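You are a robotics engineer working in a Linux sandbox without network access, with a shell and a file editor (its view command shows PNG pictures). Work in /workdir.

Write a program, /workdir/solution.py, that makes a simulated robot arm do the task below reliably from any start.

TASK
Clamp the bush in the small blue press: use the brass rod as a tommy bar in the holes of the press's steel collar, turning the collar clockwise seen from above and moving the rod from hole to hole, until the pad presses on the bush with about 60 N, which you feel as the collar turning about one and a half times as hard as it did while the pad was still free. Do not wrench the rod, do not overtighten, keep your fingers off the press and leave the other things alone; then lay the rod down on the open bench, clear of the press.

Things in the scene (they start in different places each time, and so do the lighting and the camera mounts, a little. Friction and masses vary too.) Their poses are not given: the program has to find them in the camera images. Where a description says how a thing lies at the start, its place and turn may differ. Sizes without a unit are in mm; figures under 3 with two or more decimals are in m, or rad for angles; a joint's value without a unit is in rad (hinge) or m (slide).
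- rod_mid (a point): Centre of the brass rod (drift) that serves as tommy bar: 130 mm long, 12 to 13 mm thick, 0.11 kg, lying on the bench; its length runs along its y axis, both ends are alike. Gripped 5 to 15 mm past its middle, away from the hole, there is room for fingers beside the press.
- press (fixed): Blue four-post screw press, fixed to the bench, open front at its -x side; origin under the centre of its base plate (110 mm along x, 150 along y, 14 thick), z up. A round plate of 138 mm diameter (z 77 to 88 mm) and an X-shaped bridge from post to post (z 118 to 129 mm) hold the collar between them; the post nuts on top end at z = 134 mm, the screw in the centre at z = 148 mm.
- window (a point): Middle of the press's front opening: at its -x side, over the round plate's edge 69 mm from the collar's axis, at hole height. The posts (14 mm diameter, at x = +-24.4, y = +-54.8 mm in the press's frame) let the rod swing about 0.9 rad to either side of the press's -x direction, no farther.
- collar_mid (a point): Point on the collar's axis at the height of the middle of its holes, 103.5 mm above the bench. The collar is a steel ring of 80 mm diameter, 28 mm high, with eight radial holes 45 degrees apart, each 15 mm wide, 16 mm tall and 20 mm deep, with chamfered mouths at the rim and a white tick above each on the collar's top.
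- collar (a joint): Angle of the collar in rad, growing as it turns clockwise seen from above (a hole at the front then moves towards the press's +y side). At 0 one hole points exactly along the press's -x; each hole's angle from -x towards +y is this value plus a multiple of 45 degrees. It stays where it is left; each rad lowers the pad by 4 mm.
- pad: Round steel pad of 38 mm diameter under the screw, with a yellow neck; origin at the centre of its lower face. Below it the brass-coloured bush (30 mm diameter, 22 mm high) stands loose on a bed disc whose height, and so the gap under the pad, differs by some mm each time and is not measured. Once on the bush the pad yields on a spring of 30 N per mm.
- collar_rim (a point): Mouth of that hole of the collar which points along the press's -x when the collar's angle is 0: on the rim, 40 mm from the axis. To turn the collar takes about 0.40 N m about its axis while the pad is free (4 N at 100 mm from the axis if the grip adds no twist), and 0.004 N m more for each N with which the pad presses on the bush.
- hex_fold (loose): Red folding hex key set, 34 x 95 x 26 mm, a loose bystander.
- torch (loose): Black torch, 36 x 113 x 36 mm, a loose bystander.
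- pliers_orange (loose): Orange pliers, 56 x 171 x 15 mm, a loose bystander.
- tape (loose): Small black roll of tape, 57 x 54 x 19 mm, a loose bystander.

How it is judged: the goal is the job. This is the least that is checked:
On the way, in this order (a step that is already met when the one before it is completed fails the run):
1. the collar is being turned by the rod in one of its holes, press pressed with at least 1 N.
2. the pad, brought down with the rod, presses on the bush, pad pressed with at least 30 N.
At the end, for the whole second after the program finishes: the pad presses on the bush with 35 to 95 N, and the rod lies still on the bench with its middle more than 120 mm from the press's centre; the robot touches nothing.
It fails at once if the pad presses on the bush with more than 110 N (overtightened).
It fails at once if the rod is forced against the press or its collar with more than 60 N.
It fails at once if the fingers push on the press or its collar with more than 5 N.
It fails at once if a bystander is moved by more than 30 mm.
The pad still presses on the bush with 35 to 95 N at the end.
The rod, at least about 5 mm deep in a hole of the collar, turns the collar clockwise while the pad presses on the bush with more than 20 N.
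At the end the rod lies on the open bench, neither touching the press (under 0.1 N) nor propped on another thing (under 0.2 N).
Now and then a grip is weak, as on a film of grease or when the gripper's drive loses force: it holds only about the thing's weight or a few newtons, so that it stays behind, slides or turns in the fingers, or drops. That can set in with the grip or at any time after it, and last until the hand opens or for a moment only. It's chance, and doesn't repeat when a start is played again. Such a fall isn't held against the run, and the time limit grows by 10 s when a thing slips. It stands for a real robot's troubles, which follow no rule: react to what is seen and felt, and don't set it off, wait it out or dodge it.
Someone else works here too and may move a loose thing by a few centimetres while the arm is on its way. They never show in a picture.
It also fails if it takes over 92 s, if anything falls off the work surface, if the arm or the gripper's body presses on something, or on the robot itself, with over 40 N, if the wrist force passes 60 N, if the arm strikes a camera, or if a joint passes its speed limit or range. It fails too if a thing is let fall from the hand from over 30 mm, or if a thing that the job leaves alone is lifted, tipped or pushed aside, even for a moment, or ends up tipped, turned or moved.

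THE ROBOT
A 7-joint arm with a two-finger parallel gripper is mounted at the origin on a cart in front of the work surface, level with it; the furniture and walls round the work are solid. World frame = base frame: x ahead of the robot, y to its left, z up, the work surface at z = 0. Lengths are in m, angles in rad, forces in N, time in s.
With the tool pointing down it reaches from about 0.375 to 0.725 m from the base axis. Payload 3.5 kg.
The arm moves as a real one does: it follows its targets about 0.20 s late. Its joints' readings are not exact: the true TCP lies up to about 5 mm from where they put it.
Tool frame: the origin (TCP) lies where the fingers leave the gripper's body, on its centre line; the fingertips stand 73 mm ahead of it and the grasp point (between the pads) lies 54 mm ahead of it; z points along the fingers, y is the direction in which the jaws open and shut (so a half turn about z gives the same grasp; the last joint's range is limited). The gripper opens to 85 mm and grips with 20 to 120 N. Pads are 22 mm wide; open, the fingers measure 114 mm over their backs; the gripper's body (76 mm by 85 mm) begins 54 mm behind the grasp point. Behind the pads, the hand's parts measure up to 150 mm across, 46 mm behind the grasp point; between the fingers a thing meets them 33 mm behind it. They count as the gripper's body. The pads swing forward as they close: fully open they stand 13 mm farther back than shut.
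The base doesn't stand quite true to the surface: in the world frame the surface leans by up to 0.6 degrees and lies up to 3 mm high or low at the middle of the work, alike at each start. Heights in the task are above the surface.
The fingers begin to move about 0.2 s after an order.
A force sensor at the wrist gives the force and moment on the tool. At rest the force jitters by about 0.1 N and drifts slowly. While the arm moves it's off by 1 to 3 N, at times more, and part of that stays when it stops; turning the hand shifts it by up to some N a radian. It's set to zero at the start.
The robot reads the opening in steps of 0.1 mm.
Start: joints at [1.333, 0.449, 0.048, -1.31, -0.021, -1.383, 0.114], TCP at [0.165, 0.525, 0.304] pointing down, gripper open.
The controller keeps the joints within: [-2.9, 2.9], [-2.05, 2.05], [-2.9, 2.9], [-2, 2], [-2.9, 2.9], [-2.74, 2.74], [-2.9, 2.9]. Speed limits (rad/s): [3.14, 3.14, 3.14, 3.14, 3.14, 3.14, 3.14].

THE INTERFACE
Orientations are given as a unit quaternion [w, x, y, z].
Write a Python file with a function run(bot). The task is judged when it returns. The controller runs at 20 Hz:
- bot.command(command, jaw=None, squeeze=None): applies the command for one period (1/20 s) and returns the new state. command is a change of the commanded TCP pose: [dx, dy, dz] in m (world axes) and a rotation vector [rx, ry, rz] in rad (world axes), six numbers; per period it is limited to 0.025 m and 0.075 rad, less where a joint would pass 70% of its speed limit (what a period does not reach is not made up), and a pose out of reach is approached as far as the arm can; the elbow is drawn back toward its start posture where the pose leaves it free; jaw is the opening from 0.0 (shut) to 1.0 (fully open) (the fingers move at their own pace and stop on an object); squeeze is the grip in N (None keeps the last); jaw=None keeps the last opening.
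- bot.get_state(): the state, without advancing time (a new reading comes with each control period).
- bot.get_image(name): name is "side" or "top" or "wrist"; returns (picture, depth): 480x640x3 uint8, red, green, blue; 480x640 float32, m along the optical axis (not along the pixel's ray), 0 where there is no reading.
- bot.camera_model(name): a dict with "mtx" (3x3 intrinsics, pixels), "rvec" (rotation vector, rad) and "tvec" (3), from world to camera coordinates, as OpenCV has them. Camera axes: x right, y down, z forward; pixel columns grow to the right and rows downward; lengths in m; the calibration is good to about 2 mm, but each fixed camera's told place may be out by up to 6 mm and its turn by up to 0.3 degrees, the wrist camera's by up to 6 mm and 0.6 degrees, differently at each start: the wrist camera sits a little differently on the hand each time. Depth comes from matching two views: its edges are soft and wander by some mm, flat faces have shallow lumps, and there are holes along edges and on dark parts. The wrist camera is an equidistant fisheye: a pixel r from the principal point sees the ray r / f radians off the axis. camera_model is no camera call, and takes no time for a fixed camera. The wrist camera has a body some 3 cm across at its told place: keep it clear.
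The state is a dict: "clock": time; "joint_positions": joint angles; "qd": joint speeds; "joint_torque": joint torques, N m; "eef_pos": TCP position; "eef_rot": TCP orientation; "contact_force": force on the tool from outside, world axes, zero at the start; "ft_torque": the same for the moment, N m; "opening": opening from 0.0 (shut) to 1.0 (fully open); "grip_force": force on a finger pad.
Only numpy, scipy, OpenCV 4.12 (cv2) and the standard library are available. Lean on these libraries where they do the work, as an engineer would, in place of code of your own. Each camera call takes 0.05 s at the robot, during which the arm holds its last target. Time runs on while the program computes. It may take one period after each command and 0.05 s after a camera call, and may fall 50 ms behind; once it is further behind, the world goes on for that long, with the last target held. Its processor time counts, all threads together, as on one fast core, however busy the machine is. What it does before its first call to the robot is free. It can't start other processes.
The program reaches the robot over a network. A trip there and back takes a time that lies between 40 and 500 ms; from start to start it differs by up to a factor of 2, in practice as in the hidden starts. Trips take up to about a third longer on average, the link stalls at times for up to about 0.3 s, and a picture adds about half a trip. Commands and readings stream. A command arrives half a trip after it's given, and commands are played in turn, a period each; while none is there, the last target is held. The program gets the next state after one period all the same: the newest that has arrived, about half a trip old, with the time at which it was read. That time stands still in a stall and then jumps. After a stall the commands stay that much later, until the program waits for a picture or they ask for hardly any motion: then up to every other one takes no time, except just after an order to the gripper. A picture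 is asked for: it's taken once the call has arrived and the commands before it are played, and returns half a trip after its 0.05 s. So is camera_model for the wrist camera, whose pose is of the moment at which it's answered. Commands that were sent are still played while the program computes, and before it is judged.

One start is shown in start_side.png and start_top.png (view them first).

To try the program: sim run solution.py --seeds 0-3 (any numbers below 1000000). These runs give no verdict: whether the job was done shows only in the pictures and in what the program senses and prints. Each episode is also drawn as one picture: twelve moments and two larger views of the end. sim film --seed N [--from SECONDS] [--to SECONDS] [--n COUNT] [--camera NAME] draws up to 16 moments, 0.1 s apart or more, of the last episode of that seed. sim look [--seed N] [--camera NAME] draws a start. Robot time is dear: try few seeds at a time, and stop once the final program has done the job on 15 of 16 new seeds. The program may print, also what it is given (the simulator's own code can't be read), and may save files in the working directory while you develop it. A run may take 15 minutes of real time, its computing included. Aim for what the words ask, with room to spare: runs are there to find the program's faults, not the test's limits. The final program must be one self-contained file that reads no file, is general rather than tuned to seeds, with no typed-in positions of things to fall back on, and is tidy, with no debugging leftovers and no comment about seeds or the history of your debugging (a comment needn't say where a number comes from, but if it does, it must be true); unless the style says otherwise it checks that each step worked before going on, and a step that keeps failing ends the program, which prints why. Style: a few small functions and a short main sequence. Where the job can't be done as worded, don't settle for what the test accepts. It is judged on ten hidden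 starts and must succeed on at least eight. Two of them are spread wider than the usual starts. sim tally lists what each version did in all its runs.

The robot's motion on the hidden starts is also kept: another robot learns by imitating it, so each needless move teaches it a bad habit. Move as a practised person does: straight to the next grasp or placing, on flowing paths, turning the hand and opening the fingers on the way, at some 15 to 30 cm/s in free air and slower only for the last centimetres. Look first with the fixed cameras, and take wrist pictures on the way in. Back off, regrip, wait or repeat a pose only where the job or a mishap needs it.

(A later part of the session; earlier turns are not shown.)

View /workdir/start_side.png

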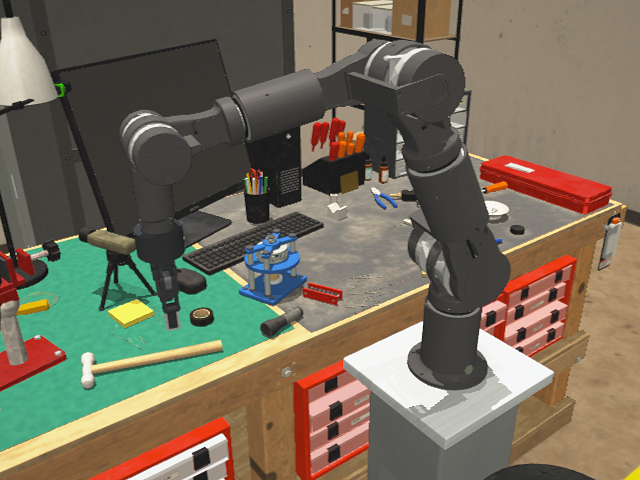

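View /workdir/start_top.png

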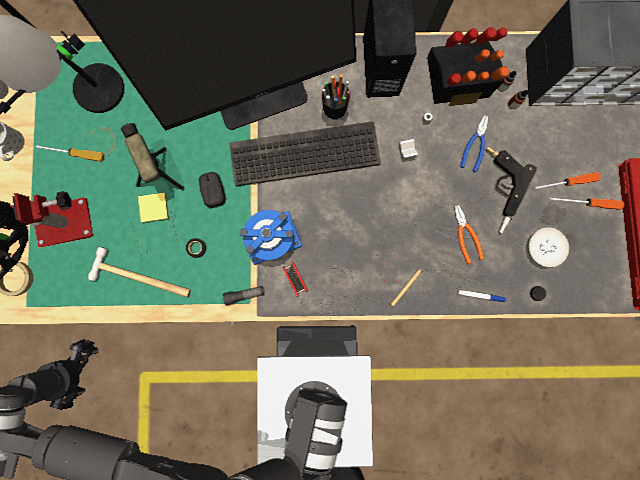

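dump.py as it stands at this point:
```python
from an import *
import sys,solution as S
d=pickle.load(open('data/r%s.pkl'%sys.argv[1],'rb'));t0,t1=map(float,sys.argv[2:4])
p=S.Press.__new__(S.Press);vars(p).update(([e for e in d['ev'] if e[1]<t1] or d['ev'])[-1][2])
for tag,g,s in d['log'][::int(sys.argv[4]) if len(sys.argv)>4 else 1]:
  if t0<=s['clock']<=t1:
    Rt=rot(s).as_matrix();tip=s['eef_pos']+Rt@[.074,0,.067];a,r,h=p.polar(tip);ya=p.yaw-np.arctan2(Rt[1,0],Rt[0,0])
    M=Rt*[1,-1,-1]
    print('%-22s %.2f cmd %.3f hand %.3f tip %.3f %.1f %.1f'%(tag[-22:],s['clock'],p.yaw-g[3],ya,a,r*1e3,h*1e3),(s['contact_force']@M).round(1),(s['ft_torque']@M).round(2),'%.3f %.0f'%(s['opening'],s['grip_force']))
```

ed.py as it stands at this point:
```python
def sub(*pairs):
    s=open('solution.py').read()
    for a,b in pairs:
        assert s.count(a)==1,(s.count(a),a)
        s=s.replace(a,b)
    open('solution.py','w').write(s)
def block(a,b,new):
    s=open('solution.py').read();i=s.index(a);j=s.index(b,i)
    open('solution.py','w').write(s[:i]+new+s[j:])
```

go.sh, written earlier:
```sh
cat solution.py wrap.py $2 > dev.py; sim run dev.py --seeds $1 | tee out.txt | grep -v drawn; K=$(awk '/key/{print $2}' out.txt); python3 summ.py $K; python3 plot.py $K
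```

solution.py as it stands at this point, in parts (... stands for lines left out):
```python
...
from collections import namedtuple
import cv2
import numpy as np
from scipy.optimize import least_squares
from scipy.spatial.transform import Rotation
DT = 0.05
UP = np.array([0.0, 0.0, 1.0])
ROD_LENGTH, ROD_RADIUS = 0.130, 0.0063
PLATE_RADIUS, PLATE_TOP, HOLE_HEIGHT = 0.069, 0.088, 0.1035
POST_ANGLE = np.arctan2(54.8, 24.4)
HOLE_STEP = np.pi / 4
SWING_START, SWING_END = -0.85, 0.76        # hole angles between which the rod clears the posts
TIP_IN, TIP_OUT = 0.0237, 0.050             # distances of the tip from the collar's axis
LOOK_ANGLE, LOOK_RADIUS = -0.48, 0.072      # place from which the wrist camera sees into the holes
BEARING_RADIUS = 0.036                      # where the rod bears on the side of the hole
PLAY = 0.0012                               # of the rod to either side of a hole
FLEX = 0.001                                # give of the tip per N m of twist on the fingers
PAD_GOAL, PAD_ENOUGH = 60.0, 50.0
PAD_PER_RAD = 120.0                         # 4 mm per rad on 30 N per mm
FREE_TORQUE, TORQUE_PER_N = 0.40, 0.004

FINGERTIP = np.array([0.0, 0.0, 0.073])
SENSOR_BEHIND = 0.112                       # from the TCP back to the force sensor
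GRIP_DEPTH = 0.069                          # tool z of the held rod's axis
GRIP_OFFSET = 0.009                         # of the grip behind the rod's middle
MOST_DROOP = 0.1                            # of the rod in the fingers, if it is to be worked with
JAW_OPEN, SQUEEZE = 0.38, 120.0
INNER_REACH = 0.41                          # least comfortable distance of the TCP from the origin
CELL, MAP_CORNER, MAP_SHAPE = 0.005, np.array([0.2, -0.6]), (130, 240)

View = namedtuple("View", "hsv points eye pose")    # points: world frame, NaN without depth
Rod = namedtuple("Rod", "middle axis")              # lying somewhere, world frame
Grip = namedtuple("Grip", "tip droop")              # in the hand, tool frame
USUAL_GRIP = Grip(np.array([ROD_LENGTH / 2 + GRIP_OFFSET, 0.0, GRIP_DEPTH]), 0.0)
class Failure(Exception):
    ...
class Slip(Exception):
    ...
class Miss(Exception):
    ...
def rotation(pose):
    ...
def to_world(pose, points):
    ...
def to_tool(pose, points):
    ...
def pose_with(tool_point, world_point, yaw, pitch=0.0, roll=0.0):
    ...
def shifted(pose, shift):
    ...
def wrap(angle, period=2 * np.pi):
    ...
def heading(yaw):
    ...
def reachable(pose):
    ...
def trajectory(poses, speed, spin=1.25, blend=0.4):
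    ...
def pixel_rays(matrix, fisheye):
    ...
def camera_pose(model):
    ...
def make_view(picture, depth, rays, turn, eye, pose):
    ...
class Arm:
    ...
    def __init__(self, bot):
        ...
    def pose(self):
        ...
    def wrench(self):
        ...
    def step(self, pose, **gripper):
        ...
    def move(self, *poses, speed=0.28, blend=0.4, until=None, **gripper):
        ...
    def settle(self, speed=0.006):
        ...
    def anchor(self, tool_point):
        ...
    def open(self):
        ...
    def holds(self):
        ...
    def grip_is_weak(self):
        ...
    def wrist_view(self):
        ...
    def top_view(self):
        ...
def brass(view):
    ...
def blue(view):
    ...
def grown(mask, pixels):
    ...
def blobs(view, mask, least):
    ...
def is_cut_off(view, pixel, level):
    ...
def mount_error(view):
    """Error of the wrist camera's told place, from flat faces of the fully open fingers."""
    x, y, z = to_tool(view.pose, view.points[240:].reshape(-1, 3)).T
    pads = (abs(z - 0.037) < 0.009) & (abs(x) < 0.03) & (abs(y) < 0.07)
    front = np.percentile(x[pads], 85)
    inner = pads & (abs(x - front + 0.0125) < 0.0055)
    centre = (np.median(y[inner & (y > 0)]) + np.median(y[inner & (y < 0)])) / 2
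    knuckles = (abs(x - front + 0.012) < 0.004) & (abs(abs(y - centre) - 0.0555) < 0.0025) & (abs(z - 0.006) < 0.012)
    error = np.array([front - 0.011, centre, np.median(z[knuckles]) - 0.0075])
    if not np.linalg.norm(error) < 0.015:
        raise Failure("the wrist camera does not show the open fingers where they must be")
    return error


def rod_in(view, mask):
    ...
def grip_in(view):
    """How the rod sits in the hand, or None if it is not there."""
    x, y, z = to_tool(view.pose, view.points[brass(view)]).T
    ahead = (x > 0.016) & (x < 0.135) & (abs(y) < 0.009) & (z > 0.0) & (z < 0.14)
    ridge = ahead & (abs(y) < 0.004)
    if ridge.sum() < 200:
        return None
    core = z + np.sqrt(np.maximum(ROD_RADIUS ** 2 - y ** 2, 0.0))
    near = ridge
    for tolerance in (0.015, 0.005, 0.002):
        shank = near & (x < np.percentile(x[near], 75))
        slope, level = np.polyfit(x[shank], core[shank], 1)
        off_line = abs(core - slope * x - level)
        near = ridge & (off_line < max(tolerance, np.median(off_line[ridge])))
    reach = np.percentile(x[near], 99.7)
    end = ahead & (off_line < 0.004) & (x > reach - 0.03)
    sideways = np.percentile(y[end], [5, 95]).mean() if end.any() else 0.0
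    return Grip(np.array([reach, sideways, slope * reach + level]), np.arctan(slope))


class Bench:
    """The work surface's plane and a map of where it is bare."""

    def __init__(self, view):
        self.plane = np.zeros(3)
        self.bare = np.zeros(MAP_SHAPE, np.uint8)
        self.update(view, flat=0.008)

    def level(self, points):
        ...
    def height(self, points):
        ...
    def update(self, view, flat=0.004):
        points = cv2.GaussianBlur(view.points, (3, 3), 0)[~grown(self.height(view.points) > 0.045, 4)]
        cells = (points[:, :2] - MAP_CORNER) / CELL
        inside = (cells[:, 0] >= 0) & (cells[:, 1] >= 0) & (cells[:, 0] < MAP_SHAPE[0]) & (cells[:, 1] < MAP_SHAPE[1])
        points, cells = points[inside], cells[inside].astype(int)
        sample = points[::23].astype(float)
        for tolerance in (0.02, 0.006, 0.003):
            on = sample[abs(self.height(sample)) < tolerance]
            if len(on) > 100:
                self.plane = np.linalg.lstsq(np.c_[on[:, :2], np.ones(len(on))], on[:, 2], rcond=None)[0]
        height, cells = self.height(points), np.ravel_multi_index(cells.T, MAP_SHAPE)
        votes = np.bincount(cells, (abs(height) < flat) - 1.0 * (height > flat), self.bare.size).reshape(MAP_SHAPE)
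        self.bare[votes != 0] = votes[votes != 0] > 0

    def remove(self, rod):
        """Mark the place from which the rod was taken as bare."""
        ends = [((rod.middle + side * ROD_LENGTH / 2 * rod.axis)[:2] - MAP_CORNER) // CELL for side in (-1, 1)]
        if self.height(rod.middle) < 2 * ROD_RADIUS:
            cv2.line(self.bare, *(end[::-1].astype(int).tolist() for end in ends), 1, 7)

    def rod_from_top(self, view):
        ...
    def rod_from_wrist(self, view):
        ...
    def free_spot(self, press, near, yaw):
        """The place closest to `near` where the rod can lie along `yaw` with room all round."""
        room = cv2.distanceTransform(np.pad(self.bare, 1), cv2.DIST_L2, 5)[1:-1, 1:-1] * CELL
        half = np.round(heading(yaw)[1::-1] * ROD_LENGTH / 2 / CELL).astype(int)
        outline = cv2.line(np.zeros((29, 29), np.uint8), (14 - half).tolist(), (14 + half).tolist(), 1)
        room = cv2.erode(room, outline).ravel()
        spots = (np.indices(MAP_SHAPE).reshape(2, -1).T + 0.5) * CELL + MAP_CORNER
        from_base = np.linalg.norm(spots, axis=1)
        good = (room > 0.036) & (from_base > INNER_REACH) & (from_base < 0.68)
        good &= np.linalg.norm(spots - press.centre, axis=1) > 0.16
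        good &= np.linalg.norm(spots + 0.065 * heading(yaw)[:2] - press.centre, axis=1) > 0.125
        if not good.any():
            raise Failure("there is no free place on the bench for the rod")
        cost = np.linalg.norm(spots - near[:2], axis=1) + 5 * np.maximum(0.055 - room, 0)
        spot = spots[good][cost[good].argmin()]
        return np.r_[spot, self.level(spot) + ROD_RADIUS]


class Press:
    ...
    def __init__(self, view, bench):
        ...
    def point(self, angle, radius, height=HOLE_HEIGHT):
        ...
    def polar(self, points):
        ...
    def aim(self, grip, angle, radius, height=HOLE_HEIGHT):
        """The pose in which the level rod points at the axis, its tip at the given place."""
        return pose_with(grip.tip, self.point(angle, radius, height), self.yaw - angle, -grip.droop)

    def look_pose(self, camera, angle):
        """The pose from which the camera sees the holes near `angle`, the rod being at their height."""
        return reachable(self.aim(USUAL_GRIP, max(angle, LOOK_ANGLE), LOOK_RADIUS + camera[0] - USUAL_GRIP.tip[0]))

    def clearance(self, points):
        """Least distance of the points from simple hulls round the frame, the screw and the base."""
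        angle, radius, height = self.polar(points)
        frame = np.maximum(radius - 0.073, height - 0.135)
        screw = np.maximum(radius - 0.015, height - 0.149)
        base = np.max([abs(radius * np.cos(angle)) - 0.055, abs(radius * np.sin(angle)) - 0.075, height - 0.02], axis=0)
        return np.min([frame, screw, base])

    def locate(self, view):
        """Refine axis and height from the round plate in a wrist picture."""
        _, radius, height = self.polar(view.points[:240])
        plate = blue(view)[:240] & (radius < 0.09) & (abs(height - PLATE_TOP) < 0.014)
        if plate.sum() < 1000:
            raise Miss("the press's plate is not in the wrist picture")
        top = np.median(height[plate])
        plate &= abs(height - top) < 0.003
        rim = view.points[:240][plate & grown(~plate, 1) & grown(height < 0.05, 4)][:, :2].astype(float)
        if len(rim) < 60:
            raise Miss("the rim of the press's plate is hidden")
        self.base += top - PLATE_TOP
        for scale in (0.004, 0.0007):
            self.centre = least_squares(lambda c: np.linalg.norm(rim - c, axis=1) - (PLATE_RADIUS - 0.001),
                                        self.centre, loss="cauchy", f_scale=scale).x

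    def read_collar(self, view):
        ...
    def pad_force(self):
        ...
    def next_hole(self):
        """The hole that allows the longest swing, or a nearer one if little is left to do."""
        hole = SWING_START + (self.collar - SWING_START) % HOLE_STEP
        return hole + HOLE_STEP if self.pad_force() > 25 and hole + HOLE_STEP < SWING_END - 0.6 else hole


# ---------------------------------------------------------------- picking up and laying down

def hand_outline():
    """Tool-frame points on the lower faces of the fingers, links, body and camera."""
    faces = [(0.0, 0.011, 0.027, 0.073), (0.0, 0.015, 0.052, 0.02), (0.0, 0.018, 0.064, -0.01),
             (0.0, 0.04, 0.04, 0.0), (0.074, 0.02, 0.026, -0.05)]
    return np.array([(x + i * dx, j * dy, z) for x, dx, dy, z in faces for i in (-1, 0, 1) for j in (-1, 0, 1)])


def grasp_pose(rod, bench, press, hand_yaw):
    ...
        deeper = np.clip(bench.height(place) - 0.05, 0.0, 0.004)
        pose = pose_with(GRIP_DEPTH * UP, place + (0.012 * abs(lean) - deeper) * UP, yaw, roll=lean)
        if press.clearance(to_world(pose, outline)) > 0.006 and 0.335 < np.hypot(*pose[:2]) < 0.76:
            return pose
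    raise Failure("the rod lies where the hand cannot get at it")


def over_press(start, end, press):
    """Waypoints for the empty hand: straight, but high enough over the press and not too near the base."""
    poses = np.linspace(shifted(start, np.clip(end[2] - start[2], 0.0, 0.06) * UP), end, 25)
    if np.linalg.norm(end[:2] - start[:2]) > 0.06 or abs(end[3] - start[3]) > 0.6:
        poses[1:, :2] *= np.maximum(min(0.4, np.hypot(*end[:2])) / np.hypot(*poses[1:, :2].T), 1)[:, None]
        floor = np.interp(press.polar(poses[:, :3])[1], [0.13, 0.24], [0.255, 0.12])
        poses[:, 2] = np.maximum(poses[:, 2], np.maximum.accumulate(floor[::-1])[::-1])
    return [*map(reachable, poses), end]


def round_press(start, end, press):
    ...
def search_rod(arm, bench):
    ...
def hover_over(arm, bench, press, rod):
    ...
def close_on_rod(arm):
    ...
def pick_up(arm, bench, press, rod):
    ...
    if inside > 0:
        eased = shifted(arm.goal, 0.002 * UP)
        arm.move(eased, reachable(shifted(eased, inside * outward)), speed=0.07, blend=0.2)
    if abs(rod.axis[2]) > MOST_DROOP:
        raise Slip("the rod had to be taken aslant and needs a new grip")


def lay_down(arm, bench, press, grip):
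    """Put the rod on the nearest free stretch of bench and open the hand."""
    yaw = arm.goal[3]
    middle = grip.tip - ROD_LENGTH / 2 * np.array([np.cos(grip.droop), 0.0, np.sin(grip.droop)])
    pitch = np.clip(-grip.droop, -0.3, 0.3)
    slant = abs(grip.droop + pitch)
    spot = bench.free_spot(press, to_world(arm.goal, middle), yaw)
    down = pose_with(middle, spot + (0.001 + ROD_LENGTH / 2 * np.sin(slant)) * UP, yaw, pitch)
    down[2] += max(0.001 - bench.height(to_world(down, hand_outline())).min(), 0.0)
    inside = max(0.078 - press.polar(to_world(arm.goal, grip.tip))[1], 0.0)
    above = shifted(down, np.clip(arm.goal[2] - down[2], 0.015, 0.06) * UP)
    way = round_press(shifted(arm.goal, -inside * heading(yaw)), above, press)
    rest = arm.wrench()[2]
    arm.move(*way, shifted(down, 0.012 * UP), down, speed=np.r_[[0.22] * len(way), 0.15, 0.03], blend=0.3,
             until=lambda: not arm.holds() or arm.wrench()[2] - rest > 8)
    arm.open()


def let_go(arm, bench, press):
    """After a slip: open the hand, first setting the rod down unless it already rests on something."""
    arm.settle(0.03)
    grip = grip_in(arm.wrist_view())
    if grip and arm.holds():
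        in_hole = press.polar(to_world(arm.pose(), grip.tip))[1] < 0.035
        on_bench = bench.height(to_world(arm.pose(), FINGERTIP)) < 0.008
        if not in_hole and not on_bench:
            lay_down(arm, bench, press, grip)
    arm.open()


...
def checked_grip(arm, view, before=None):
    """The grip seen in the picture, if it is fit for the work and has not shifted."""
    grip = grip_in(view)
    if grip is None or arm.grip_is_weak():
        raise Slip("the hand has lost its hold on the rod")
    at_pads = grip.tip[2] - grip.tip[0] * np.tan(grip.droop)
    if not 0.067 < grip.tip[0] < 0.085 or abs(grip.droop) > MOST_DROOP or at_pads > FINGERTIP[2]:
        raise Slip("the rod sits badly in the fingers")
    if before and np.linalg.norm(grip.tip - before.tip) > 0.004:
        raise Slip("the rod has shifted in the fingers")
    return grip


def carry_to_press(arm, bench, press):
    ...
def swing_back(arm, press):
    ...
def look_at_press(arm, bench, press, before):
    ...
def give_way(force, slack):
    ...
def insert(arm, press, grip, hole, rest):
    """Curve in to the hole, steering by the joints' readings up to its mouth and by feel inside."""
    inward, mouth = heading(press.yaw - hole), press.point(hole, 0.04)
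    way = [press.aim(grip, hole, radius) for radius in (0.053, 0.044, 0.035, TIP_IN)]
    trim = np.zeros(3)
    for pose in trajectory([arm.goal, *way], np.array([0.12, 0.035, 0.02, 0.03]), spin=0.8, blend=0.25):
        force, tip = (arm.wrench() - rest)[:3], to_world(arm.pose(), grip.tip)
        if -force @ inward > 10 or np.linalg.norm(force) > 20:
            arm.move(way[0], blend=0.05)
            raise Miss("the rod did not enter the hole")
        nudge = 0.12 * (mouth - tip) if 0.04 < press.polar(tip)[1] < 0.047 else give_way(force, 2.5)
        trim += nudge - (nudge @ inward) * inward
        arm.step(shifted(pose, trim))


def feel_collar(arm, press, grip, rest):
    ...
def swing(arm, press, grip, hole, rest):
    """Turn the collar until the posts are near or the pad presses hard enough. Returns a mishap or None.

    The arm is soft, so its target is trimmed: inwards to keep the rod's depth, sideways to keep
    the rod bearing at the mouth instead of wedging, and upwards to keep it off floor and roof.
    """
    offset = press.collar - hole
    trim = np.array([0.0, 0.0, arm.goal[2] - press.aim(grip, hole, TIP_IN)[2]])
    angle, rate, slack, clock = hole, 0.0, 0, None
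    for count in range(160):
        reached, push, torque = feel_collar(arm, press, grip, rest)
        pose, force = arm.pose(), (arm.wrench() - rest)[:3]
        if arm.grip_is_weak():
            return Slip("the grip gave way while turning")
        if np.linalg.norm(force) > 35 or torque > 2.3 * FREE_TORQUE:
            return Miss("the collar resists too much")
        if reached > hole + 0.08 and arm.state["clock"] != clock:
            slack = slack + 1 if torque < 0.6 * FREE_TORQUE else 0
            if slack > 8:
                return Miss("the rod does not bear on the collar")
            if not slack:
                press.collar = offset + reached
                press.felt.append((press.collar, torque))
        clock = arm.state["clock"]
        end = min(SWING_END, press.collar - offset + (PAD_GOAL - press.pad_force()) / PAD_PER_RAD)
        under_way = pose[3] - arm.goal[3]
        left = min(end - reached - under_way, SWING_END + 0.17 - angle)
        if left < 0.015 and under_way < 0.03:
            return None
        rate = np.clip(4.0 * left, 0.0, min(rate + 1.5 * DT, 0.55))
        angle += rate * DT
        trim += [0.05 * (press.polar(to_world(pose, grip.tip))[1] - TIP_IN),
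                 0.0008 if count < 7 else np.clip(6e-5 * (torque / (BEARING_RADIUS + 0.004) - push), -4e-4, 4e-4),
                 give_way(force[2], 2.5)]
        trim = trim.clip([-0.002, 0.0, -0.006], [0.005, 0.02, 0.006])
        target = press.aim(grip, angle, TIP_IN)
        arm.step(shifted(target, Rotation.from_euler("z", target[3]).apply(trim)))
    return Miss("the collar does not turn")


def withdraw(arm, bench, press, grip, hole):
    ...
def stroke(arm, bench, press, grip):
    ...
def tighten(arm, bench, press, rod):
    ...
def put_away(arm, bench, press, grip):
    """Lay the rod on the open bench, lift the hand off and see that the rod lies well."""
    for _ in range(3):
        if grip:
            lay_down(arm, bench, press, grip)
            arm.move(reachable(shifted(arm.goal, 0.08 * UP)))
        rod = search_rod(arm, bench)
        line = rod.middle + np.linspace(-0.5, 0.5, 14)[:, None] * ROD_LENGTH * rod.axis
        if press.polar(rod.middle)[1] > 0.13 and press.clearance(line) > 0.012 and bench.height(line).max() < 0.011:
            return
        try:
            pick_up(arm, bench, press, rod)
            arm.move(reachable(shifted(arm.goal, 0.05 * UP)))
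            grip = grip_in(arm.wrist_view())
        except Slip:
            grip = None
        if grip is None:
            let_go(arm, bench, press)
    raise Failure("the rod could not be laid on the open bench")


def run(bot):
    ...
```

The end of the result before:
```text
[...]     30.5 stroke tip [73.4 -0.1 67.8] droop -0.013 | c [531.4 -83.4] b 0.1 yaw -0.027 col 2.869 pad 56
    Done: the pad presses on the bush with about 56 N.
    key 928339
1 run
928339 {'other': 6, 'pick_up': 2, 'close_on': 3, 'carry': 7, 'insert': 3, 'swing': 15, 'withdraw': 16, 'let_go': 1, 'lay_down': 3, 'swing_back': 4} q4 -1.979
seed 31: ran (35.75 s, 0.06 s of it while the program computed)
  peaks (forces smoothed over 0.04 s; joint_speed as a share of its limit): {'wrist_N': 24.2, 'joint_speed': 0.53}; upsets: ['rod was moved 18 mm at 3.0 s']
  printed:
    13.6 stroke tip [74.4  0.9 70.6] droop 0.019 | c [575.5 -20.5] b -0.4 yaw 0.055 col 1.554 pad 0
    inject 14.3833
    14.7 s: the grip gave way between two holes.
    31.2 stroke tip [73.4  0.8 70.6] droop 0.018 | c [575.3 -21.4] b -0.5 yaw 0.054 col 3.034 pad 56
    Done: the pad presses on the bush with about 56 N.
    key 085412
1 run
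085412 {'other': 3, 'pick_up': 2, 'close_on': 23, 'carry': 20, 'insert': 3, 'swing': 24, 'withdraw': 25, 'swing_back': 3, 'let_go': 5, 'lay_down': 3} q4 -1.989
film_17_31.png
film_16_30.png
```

```bash
cd /workdir; python3 dump.py 085412 28.3 30.8 2; cp a.png b.png; sim film --seed 31 --from 14 --to 25 --n 12 --camera wrist; sed -i 's/5:7,6:8/5:4,6:12/' faults.py; for m in 5 6 4; do echo $m > mode.txt; bash go.sh $((30+m)) faults.py; done; ls -t pics | head -4
```

View /workdir/b.png

```text
stroke/f/swing         28.33 cmd 0.189 hand 0.027 tip -0.017 24.0 107.1 [ -2.4 -10.2  -1. ] [-1.79  0.49 -0.49] 0.108 119
stroke/f/swing         28.43 cmd 0.244 hand 0.082 tip 0.038 23.7 106.9 [ -3.9 -10.6  -1.5] [-1.77  0.7  -0.46] 0.108 119
stroke/f/swing         28.53 cmd 0.299 hand 0.137 tip 0.100 23.1 106.9 [ -4.6 -10.9  -1.3] [-1.76  0.65 -0.46] 0.108 119
stroke/f/swing         28.63 cmd 0.354 hand 0.192 tip 0.160 22.8 106.8 [-4.9 -8.6  0.6] [-1.75  0.81 -0.45] 0.108 119
stroke/f/swing         28.73 cmd 0.409 hand 0.243 tip 0.210 22.9 106.6 [ -5.6 -10.7   0.6] [-1.81  1.07 -0.46] 0.108 119
stroke/f/swing         28.82 cmd 0.464 hand 0.298 tip 0.267 23.0 106.3 [ -8.3 -10.3   1. ] [-1.85  1.36 -0.47] 0.108 119
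stroke/f/swing         28.93 cmd 0.519 hand 0.358 tip 0.331 23.1 106.0 [-10.7 -11.1   1.8] [-1.94  1.64 -0.53] 0.108 119
stroke/f/swing         29.03 cmd 0.574 hand 0.414 tip 0.392 23.2 105.8 [-10.7 -12.9   2.9] [-2.13  1.78 -0.59] 0.108 119
stroke/f/swing         29.12 cmd 0.629 hand 0.466 tip 0.455 23.3 105.5 [-10.3 -13.2   2. ] [-2.31  1.74 -0.65] 0.108 119
stroke/f/swing         29.23 cmd 0.682 hand 0.527 tip 0.520 23.4 105.3 [-11.1 -13.6   2.9] [-2.49  1.92 -0.72] 0.108 119
stroke/f/swing         29.33 cmd 0.719 hand 0.583 tip 0.575 23.5 105.1 [-12.9 -15.1   4.2] [-2.63  2.17 -0.75] 0.108 120
stroke/f/swing         29.43 cmd 0.744 hand 0.636 tip 0.631 23.6 105.0 [-13.8 -15.1   5.5] [-2.8   2.38 -0.82] 0.108 120
stroke/f/swing         29.53 cmd 0.760 hand 0.684 tip 0.684 23.6 104.9 [-15.7 -16.7   5.5] [-2.97  2.48 -0.87] 0.108 120
stroke/f/swing         29.63 cmd 0.768 hand 0.721 tip 0.725 23.7 104.9 [-14.7 -16.9   5.3] [-3.11  2.55 -0.94] 0.108 120
stroke/f/swing         29.73 cmd 0.774 hand 0.747 tip 0.756 23.7 104.9 [-15.7 -17.4   5.1] [-3.21  2.54 -0.98] 0.108 120
stroke/withdraw/move   29.83 cmd 0.766 hand 0.766 tip 0.777 23.7 105.0 [-14.7 -18.2   4.5] [-3.29  2.48 -1.01] 0.108 120
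stroke/withdraw/move   29.93 cmd 0.745 hand 0.778 tip 0.789 23.8 105.1 [-14.1 -18.6   3.5] [-3.31  2.34 -1.01] 0.108 120
stroke/withdraw/move   30.02 cmd 0.722 hand 0.781 tip 0.793 23.8 105.1 [-14.1 -18.9   3.9] [-3.42  2.46 -1.05] 0.108 120
stroke/withdraw/move   30.12 cmd 0.699 hand 0.773 tip 0.801 23.8 104.9 [-11.4 -15.6   4.9] [-2.91  1.91 -0.92] 0.108 120
stroke/withdraw/move   30.23 cmd 0.681 hand 0.752 tip 0.793 23.8 105.1 [ -7.7 -12.4   3.1] [-2.19  1.2  -0.7 ] 0.108 119
stroke/withdraw/move   30.33 cmd 0.678 hand 0.729 tip 0.772 23.8 105.5 [-4.8 -6.2  1.9] [-1.04  0.72 -0.33] 0.108 119
stroke/withdraw/move   30.43 cmd 0.678 hand 0.707 tip 0.753 23.9 106.2 [ 1.  -1.4 -0.2] [-0.1  -0.11 -0.01] 0.108 119
stroke/withdraw/move   30.53 cmd 0.678 hand 0.690 tip 0.739 26.8 106.5 [ 0.5 -1.5 -0.9] [-0.03  0.    0.02] 0.108 119
stroke/withdraw/move   30.63 cmd 0.678 hand 0.684 tip 0.695 33.1 106.7 [ 0.4 -0.7 -2.4] [-0.02  0.01  0.01] 0.108 119
stroke/withdraw/settle 30.73 cmd 0.678 hand 0.679 tip 0.687 40.0 106.9 [-0.  -0.7 -1.4] [-0.01  0.03  0.02] 0.108 119
picture: /workdir/pics/part_1_31.png
seed 35: ran (39.6 s, 0.07 s of it while the program computed)
  peaks (forces smoothed over 0.04 s; joint_speed as a share of its limit): {'wrist_N': 18.56, 'joint_speed': 0.52}; upsets: ['rod was moved 22 mm at 3.0 s']
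  printed:
    inject 13.2083
    14.2 s: the hand has lost its hold on the rod.
    28.6 stroke tip [72.7 -0.4 70.5] droop 0.017 | c [516.3 -80.9] b -0.3 yaw 0.112 col 2.316 pad 0
    35.1 stroke tip [73.  -0.4 70.5] droop 0.016 | c [515.6 -80.3] b -1.0 yaw 0.119 col 2.804 pad 55
    Done: the pad presses on the bush with about 55 N.
    key 067250
1 run
067250 {'other': 3, 'pick_up': 2, 'close_on': 26, 'carry': 18, 'insert': 3, 'swing': 15, 'withdraw': 15, 'let_go': 1, 'swing_back': 4, 'lay_down': 4} q4 -1.993
seed 36: ran (37.06 s, 0.07 s of it while the program computed)
  peaks (forces smoothed over 0.04 s; joint_speed as a share of its limit): {'wrist_N': 24.4, 'joint_speed': 0.51}
  printed:
    inject 8.9333
    11.2 s: the hand has lost its hold on the rod.
    24.5 stroke tip [73.6  0.2 69.6] droop -0.010 | c [558.4 -51.7] b 0.6 yaw -0.223 col 1.522 pad 0
    32.2 stroke tip [73.6  0.1 69.6] droop -0.010 | c [558.7 -51.3] b 0.3 yaw -0.217 col 2.767 pad 56
    Done: the pad presses on the bush with about 56 N.
    key 247359
1 run
247359 {'other': 4, 'pick_up': 2, 'close_on': 25, 'carry': 25, 'insert': 3, 'withdraw': 17, 'let_go': 1, 'swing': 16, 'swing_back': 4, 'lay_down': 3} q4 -1.913
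seed 34: ran (24.7 s)
  peaks (forces smoothed over 0.04 s; joint_speed as a share of its limit): {'wrist_N': 17.01, 'joint_speed': 0.46}
  printed:
    13.7 stroke tip [74.2  0.3 68.3] droop -0.010 | c [482.1 132. ] b -0.8 yaw 0.029 col 0.719 pad 0
    21.5 stroke tip [74.5  0.3 68.2] droop -0.011 | c [481.8 132.6] b -0.8 yaw 0.029 col 1.768 pad 55
    inject 21.85
    Done: the pad presses on the bush with about 55 N.
    key 025328
1 run
025328 {'other': 4, 'pick_up': 1, 'close_on': 6, 'carry': 4, 'insert': 3, 'swing': 16, 'withdraw': 17, 'swing_back': 3, 'lay_down': 3} q4 -1.997
film_20_34.png
film_19_36.png
film_18_35.png
part_1_31.png
```

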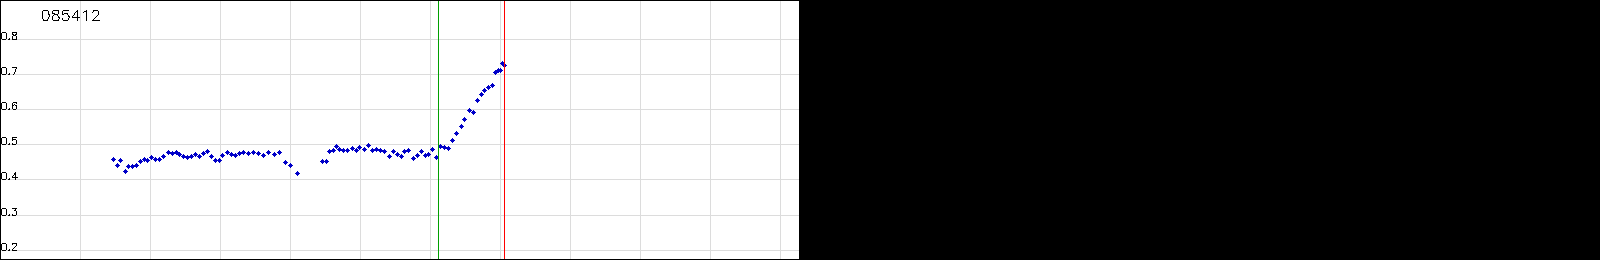

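```bash
cd /workdir; sim film --seed 35 --from 13 --to 24 --n 12 --camera wrist;sim film --seed 36 --from 8.9 --to 19 --n 12 --camera wrist; python3 -c "
import cv2,numpy as np,glob
cv2.imwrite('b.png',np.vstack([cv2.imread(glob.glob('pics/part_*_%d.png'%s)[-1]) for s in(31,35,36)]))"
```

View /workdir/b.png

View /workdir/pics/film_20_34.png

```text
picture: /workdir/pics/part_2_35.png
picture: /workdir/pics/part_3_36.png
```

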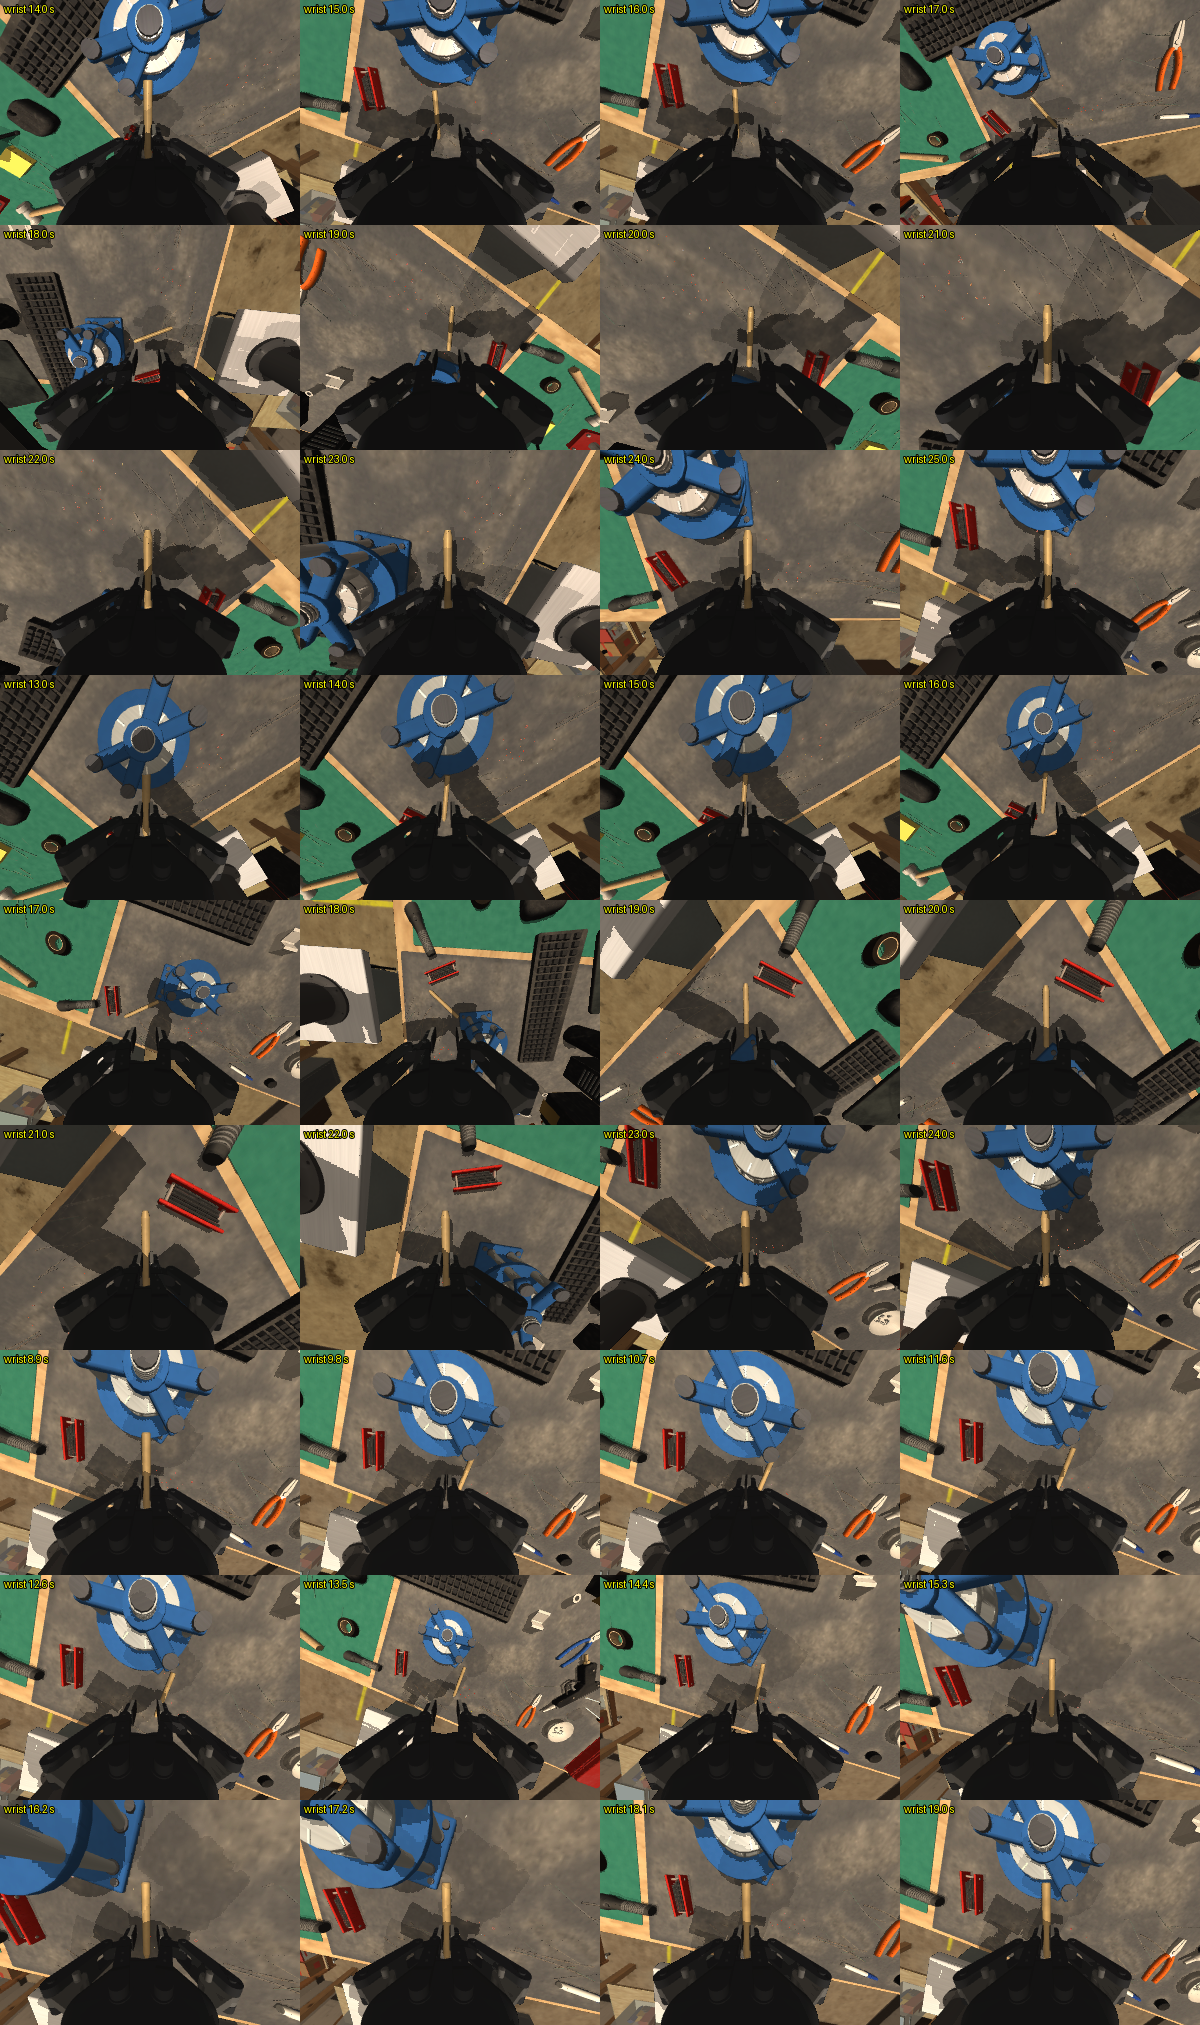

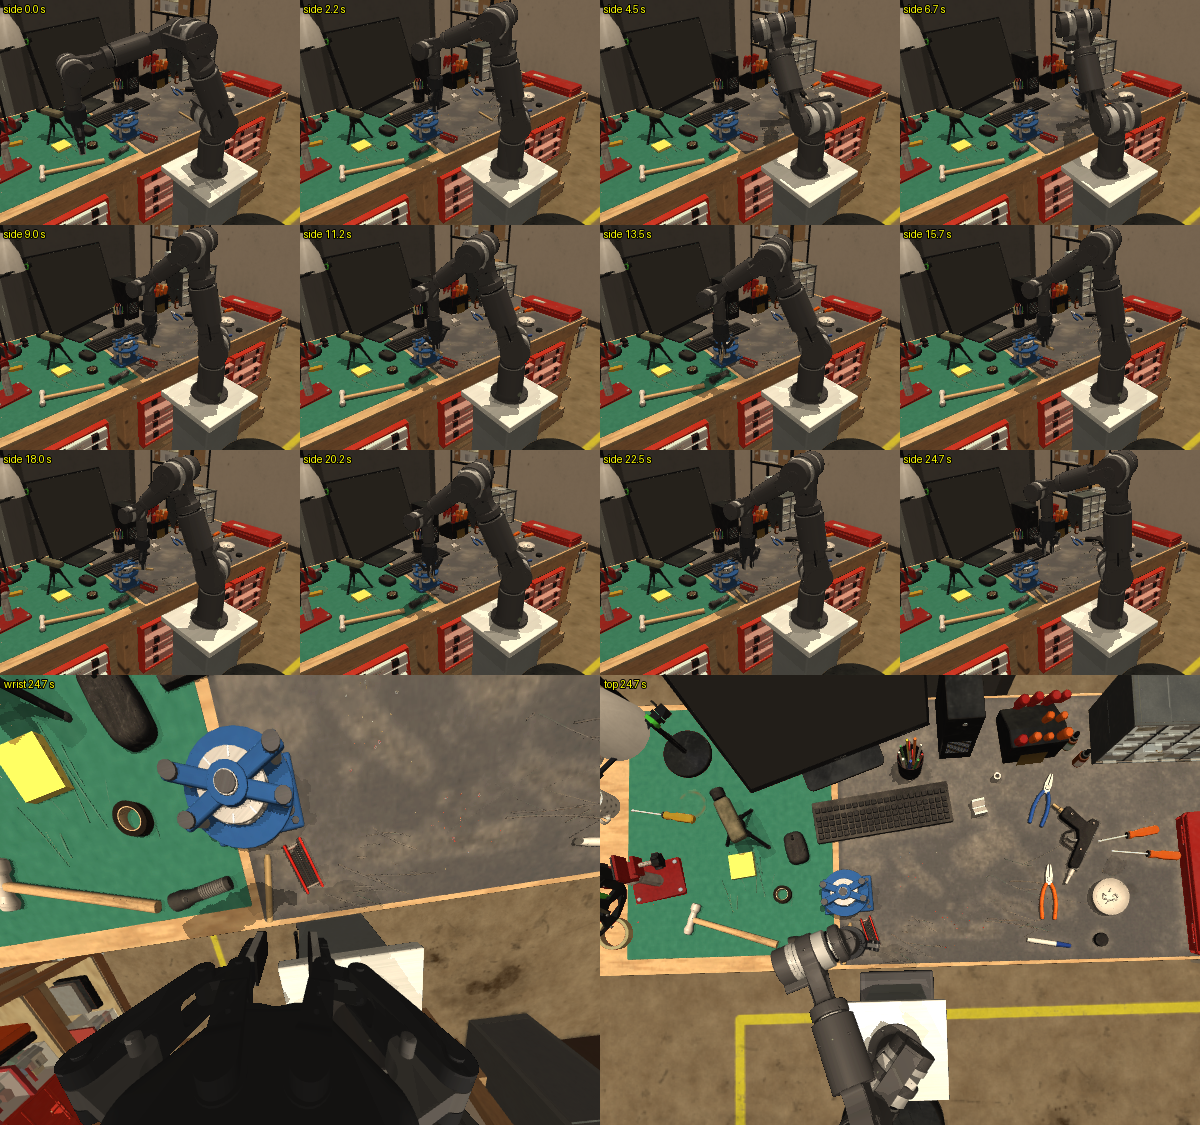

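```bash
cd /workdir; python3 - <<'E'
from ed import *
block("    def clearance(","    def locate",'''    def clearance(self, points):
        """Least distance of the points from the press's parts, each taken as solid down to the bench."""
        angle, radius, height = self.polar(points)
        x, y = abs(radius * np.cos(angle)), abs(radius * np.sin(angle))
        along = np.minimum(x * np.cos(POST_ANGLE) + y * np.sin(POST_ANGLE), 0.06)
        from_bridge = np.hypot(x - along * np.cos(POST_ANGLE), y - along * np.sin(POST_ANGLE)) - 0.015
        parts = [(np.maximum(x - 0.055, y - 0.075), 0.02), (radius - PLATE_RADIUS, PLATE_TOP),
                 (radius - 0.04, 0.129), (from_bridge, 0.134), (radius - 0.015, 0.148)]
        return min(np.maximum(beside, height - top).min() for beside, top in parts)

''')
block("def hand_outline(","def over_press",'''def patch(x, y, z, half_x, half_y):
    """A grid of points on a level rectangle."""
    steps = np.linspace(-1, 1, 7)
    return np.array([(x + i * half_x, y + j * half_y, z) for i in steps for j in steps])


# Lower faces, in the tool frame, of the opened fingers and of links, body, camera bracket and camera.
FINGERS = np.vstack([patch(0, y, 0.073, 0.011, 0.005) for y in (-0.023, 0.023)])
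HAND = np.vstack([FINGERS, patch(0, 0, 0.02, 0.015, 0.052), patch(0, 0, -0.01, 0.018, 0.066),
                  patch(0, 0, 0, 0.042, 0.042), patch(0.045, 0.007, -0.055, 0.01, 0.022),
                  patch(0.075, 0.007, -0.047, 0.023, 0.023)])


def grasp_pose(rod, bench, press, hand_yaw):
    """The most ordinary grasp with the least turning that keeps the hand off the press and other things."""
    options, crowded = [], []
    bearing = np.arctan2(rod.middle[1], rod.middle[0])
    for axis in (rod.axis, -rod.axis):
        yaw = bearing + wrap(np.arctan2(axis[1], axis[0]) - bearing)
        turning = abs(yaw - hand_yaw) + abs(yaw - press.yaw + LOOK_ANGLE)
        if abs(yaw - bearing) < 2.6:
            options += [(turning + 20 * abs(lean) + cost, rod.middle - offset * axis, yaw, lean)
                        for offset, cost in ((GRIP_OFFSET, 0), (0.016, 2), (0.03, 12), (0.045, 14), (-0.025, 14), (-0.045, 16))
                        for lean in (0, 0.12, -0.12, 0.24, -0.24)]
    for _, place, yaw, lean in sorted(options, key=lambda option: option[0]):
        deeper = np.clip(bench.height(place) - 0.05, 0.0, 0.004)
        pose = pose_with(GRIP_DEPTH * UP, place + (0.008 * abs(lean) - deeper) * UP, yaw, roll=lean)
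        if press.clearance(to_world(pose, HAND)) > 0.007 and 0.335 < np.hypot(*pose[:2]) < 0.76:
            if not bench.is_taken(to_world(pose, FINGERS)):
                return pose
            crowded.append(pose)
    if not crowded:
        raise Failure("the rod lies where the hand cannot get at it")
    return crowded[0]


''')
block("def lay_down(","def let_go",'''def lay_down(arm, bench, press, grip):
    """Put the rod on the nearest free stretch of bench and open the hand. A slanted rod is pivoted flat."""
    yaw, slope = arm.goal[3], np.tan(grip.droop)
    pads = max(grip.tip[2] - grip.tip[0] * slope, GRIP_DEPTH) * UP
    to_tip = grip.tip[0] / np.cos(grip.droop)
    to_middle = (to_tip - ROD_LENGTH / 2) * heading(yaw)
    to_low_end = to_tip if grip.droop > 0 else to_tip - ROD_LENGTH
    flat = bench.free_spot(press, to_world(arm.goal, pads) + to_middle, yaw) - to_middle + 0.0005 * UP
    arc = [pose_with(pads, flat + to_low_end * ((1 - np.cos(slant)) * heading(yaw) + np.sin(slant) * UP), yaw)
           for slant in np.linspace(grip.droop, 0.0, 6)]
    inside = max(0.078 - press.polar(to_world(arm.goal, grip.tip))[1], 0.0)
    above = shifted(arc[0], np.clip(np.linalg.norm(arc[0][:2] - arm.goal[:2]), 0.015, 0.055) * UP)
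    way = round_press(shifted(arm.goal, -inside * heading(yaw)), above, press)
    rest = arm.wrench()[2]
    arm.move(*way, shifted(arc[0], 0.01 * UP), arc[0], speed=np.r_[[0.22] * len(way), 0.15, 0.03], blend=0.3,
             until=lambda: not arm.holds() or arm.wrench()[2] - rest > 10)
    if arm.holds() and abs(grip.droop) > 0.05:
        arm.move(*arc, speed=0.05, blend=0.2, squeeze=20.0, until=lambda: arm.wrench()[2] - rest > 20)
    arm.open()


''')
sub(('''    grip = grip_in(arm.wrist_view())
    if grip and arm.holds():
        in_hole = press.polar(to_world(arm.pose(), grip.tip))[1] < 0.035
''','''    if arm.holds():
        grip = grip_in(arm.wrist_view()) or USUAL_GRIP
        in_hole = press.polar(to_world(arm.pose(), grip.tip))[1] < TIP_IN + 0.005
'''),
('''        if -force @ inward > 10 or''','''        if not arm.holds():
            raise Slip("the rod fell out of the fingers at the hole")
        if -force @ inward > 10 or'''),
('''        trim += [0.05 * (press.polar(to_world(pose, grip.tip))[1] - TIP_IN),
''','''        thrust = force @ heading(pose[3])
        trim += [0.05 * (press.polar(to_world(pose, grip.tip))[1] - TIP_IN) if thrust > -4 else 2 * give_way(thrust, 3),
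'''),
("trim.clip([-0.002,","trim.clip([-0.005,"),
("np.median(z[knuckles]) - 0.0075","np.median(z[knuckles]) - 0.0055"),("GRIP_DEPTH = 0.069 ","GRIP_DEPTH = 0.068 "),("SENSOR_BEHIND = 0.112","SENSOR_BEHIND = 0.114"),
("at_pads > FINGERTIP[2]:","at_pads > GRIP_DEPTH + 0.0035:"),
('"""The work surface\'s plane and a map of where it is bare."""','"""The work surface\'s plane and a map of it: 1 where bare, -1 where taken, 0 where unknown."""'),
("self.bare = np.zeros(MAP_SHAPE, np.uint8)","self.map = np.zeros(MAP_SHAPE, np.int16)"),
("self.bare.size","self.map.size"),("self.bare[votes != 0] = votes[votes != 0] > 0","self.map[votes != 0] = np.sign(votes[votes != 0])"),
("cv2.line(self.bare,","cv2.line(self.map,"),("np.pad(self.bare, 1)","np.pad(self.map > 0, 1).astype(np.uint8)"),
('''    def remove(self''','''    def is_taken(self, points):
        """Whether any of the points is low over a place where something lies."""
        cells = ((points[self.height(points) < 0.04, :2] - MAP_CORNER) // CELL).astype(int)
        return (self.map[tuple(cells.clip(0, np.array(MAP_SHAPE) - 1).T)] < 0).any()

    def remove(self'''))
E
echo 3 > mode.txt; echo 1 > n.txt; bash go.sh 37-38 faults.py; for s in 37 38; do sim film --seed $s --from 9 --to 22 --n 12 --camera wrist; done;python3 -c "
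import cv2,numpy as np,glob
cv2.imwrite('b.png',np.vstack([cv2.imread(glob.glob('pics/part_*_%d.png'%s)[-1]) for s in(37,38)]))"
```

View /workdir/b.png

```text
seed 37: ran (34.53 s, 0.06 s of it while the program computed)
  peaks (forces smoothed over 0.04 s; joint_speed as a share of its limit): {'wrist_N': 18.59, 'joint_speed': 0.53}
  printed:
    inject 9.0833
    10.6 s: the hand has lost its hold on the rod.
    22.8 stroke tip [72.9 -0.  69.9] droop -0.012 | c [518.3   5. ] b 1.6 yaw 0.035 col 1.532 pad 0
    29.6 stroke tip [72.8 -0.  70. ] droop -0.010 | c [518.5   4.7] b 1.4 yaw 0.035 col 2.520 pad 56
    Done: the pad presses on the bush with about 56 N.
    key 307067
seed 38: ran (45.77 s, 0.08 s of it while the program computed)
  peaks (forces smoothed over 0.04 s; joint_speed as a share of its limit): {'wrist_N': 17.93, 'joint_speed': 0.51}; upsets: ['rod was moved 34 mm at 2.9 s']
  printed:
    inject 10.625
    12.6 s: the hand has lost its hold on the rod.
    16.6 s: the rod had to be taken aslant and needs a new grip.
    34.0 stroke tip [74.9  0.4 70.1] droop 0.019 | c [582.6 -12.7] b 1.1 yaw 0.118 col 1.514 pad 0
    41.4 stroke tip [74.2  0.1 69.9] droop 0.017 | c [582.5 -12.4] b 1.1 yaw 0.121 col 2.599 pad 55
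    Done: the pad presses on the bush with about 55 N.
    key 153679
2 run
307067 {'other': 3, 'pick_up': 17, 'close_on': 25, 'carry': 19, 'insert': 3, 'swing': 15, 'withdraw': 17, 'let_go': 1, 'swing_back': 3, 'lay_down': 3} q4 -2.000
153679 {'other': 4, 'pick_up': 7, 'close_on': 19, 'carry': 18, 'insert': 2, 'swing': 15, 'withdraw': 16, 'let_go': 6, 'lay_down': 6, 'swing_back': 3} q4 -1.989
picture: /workdir/pics/part_4_37.png
picture: /workdir/pics/part_5_38.png
```

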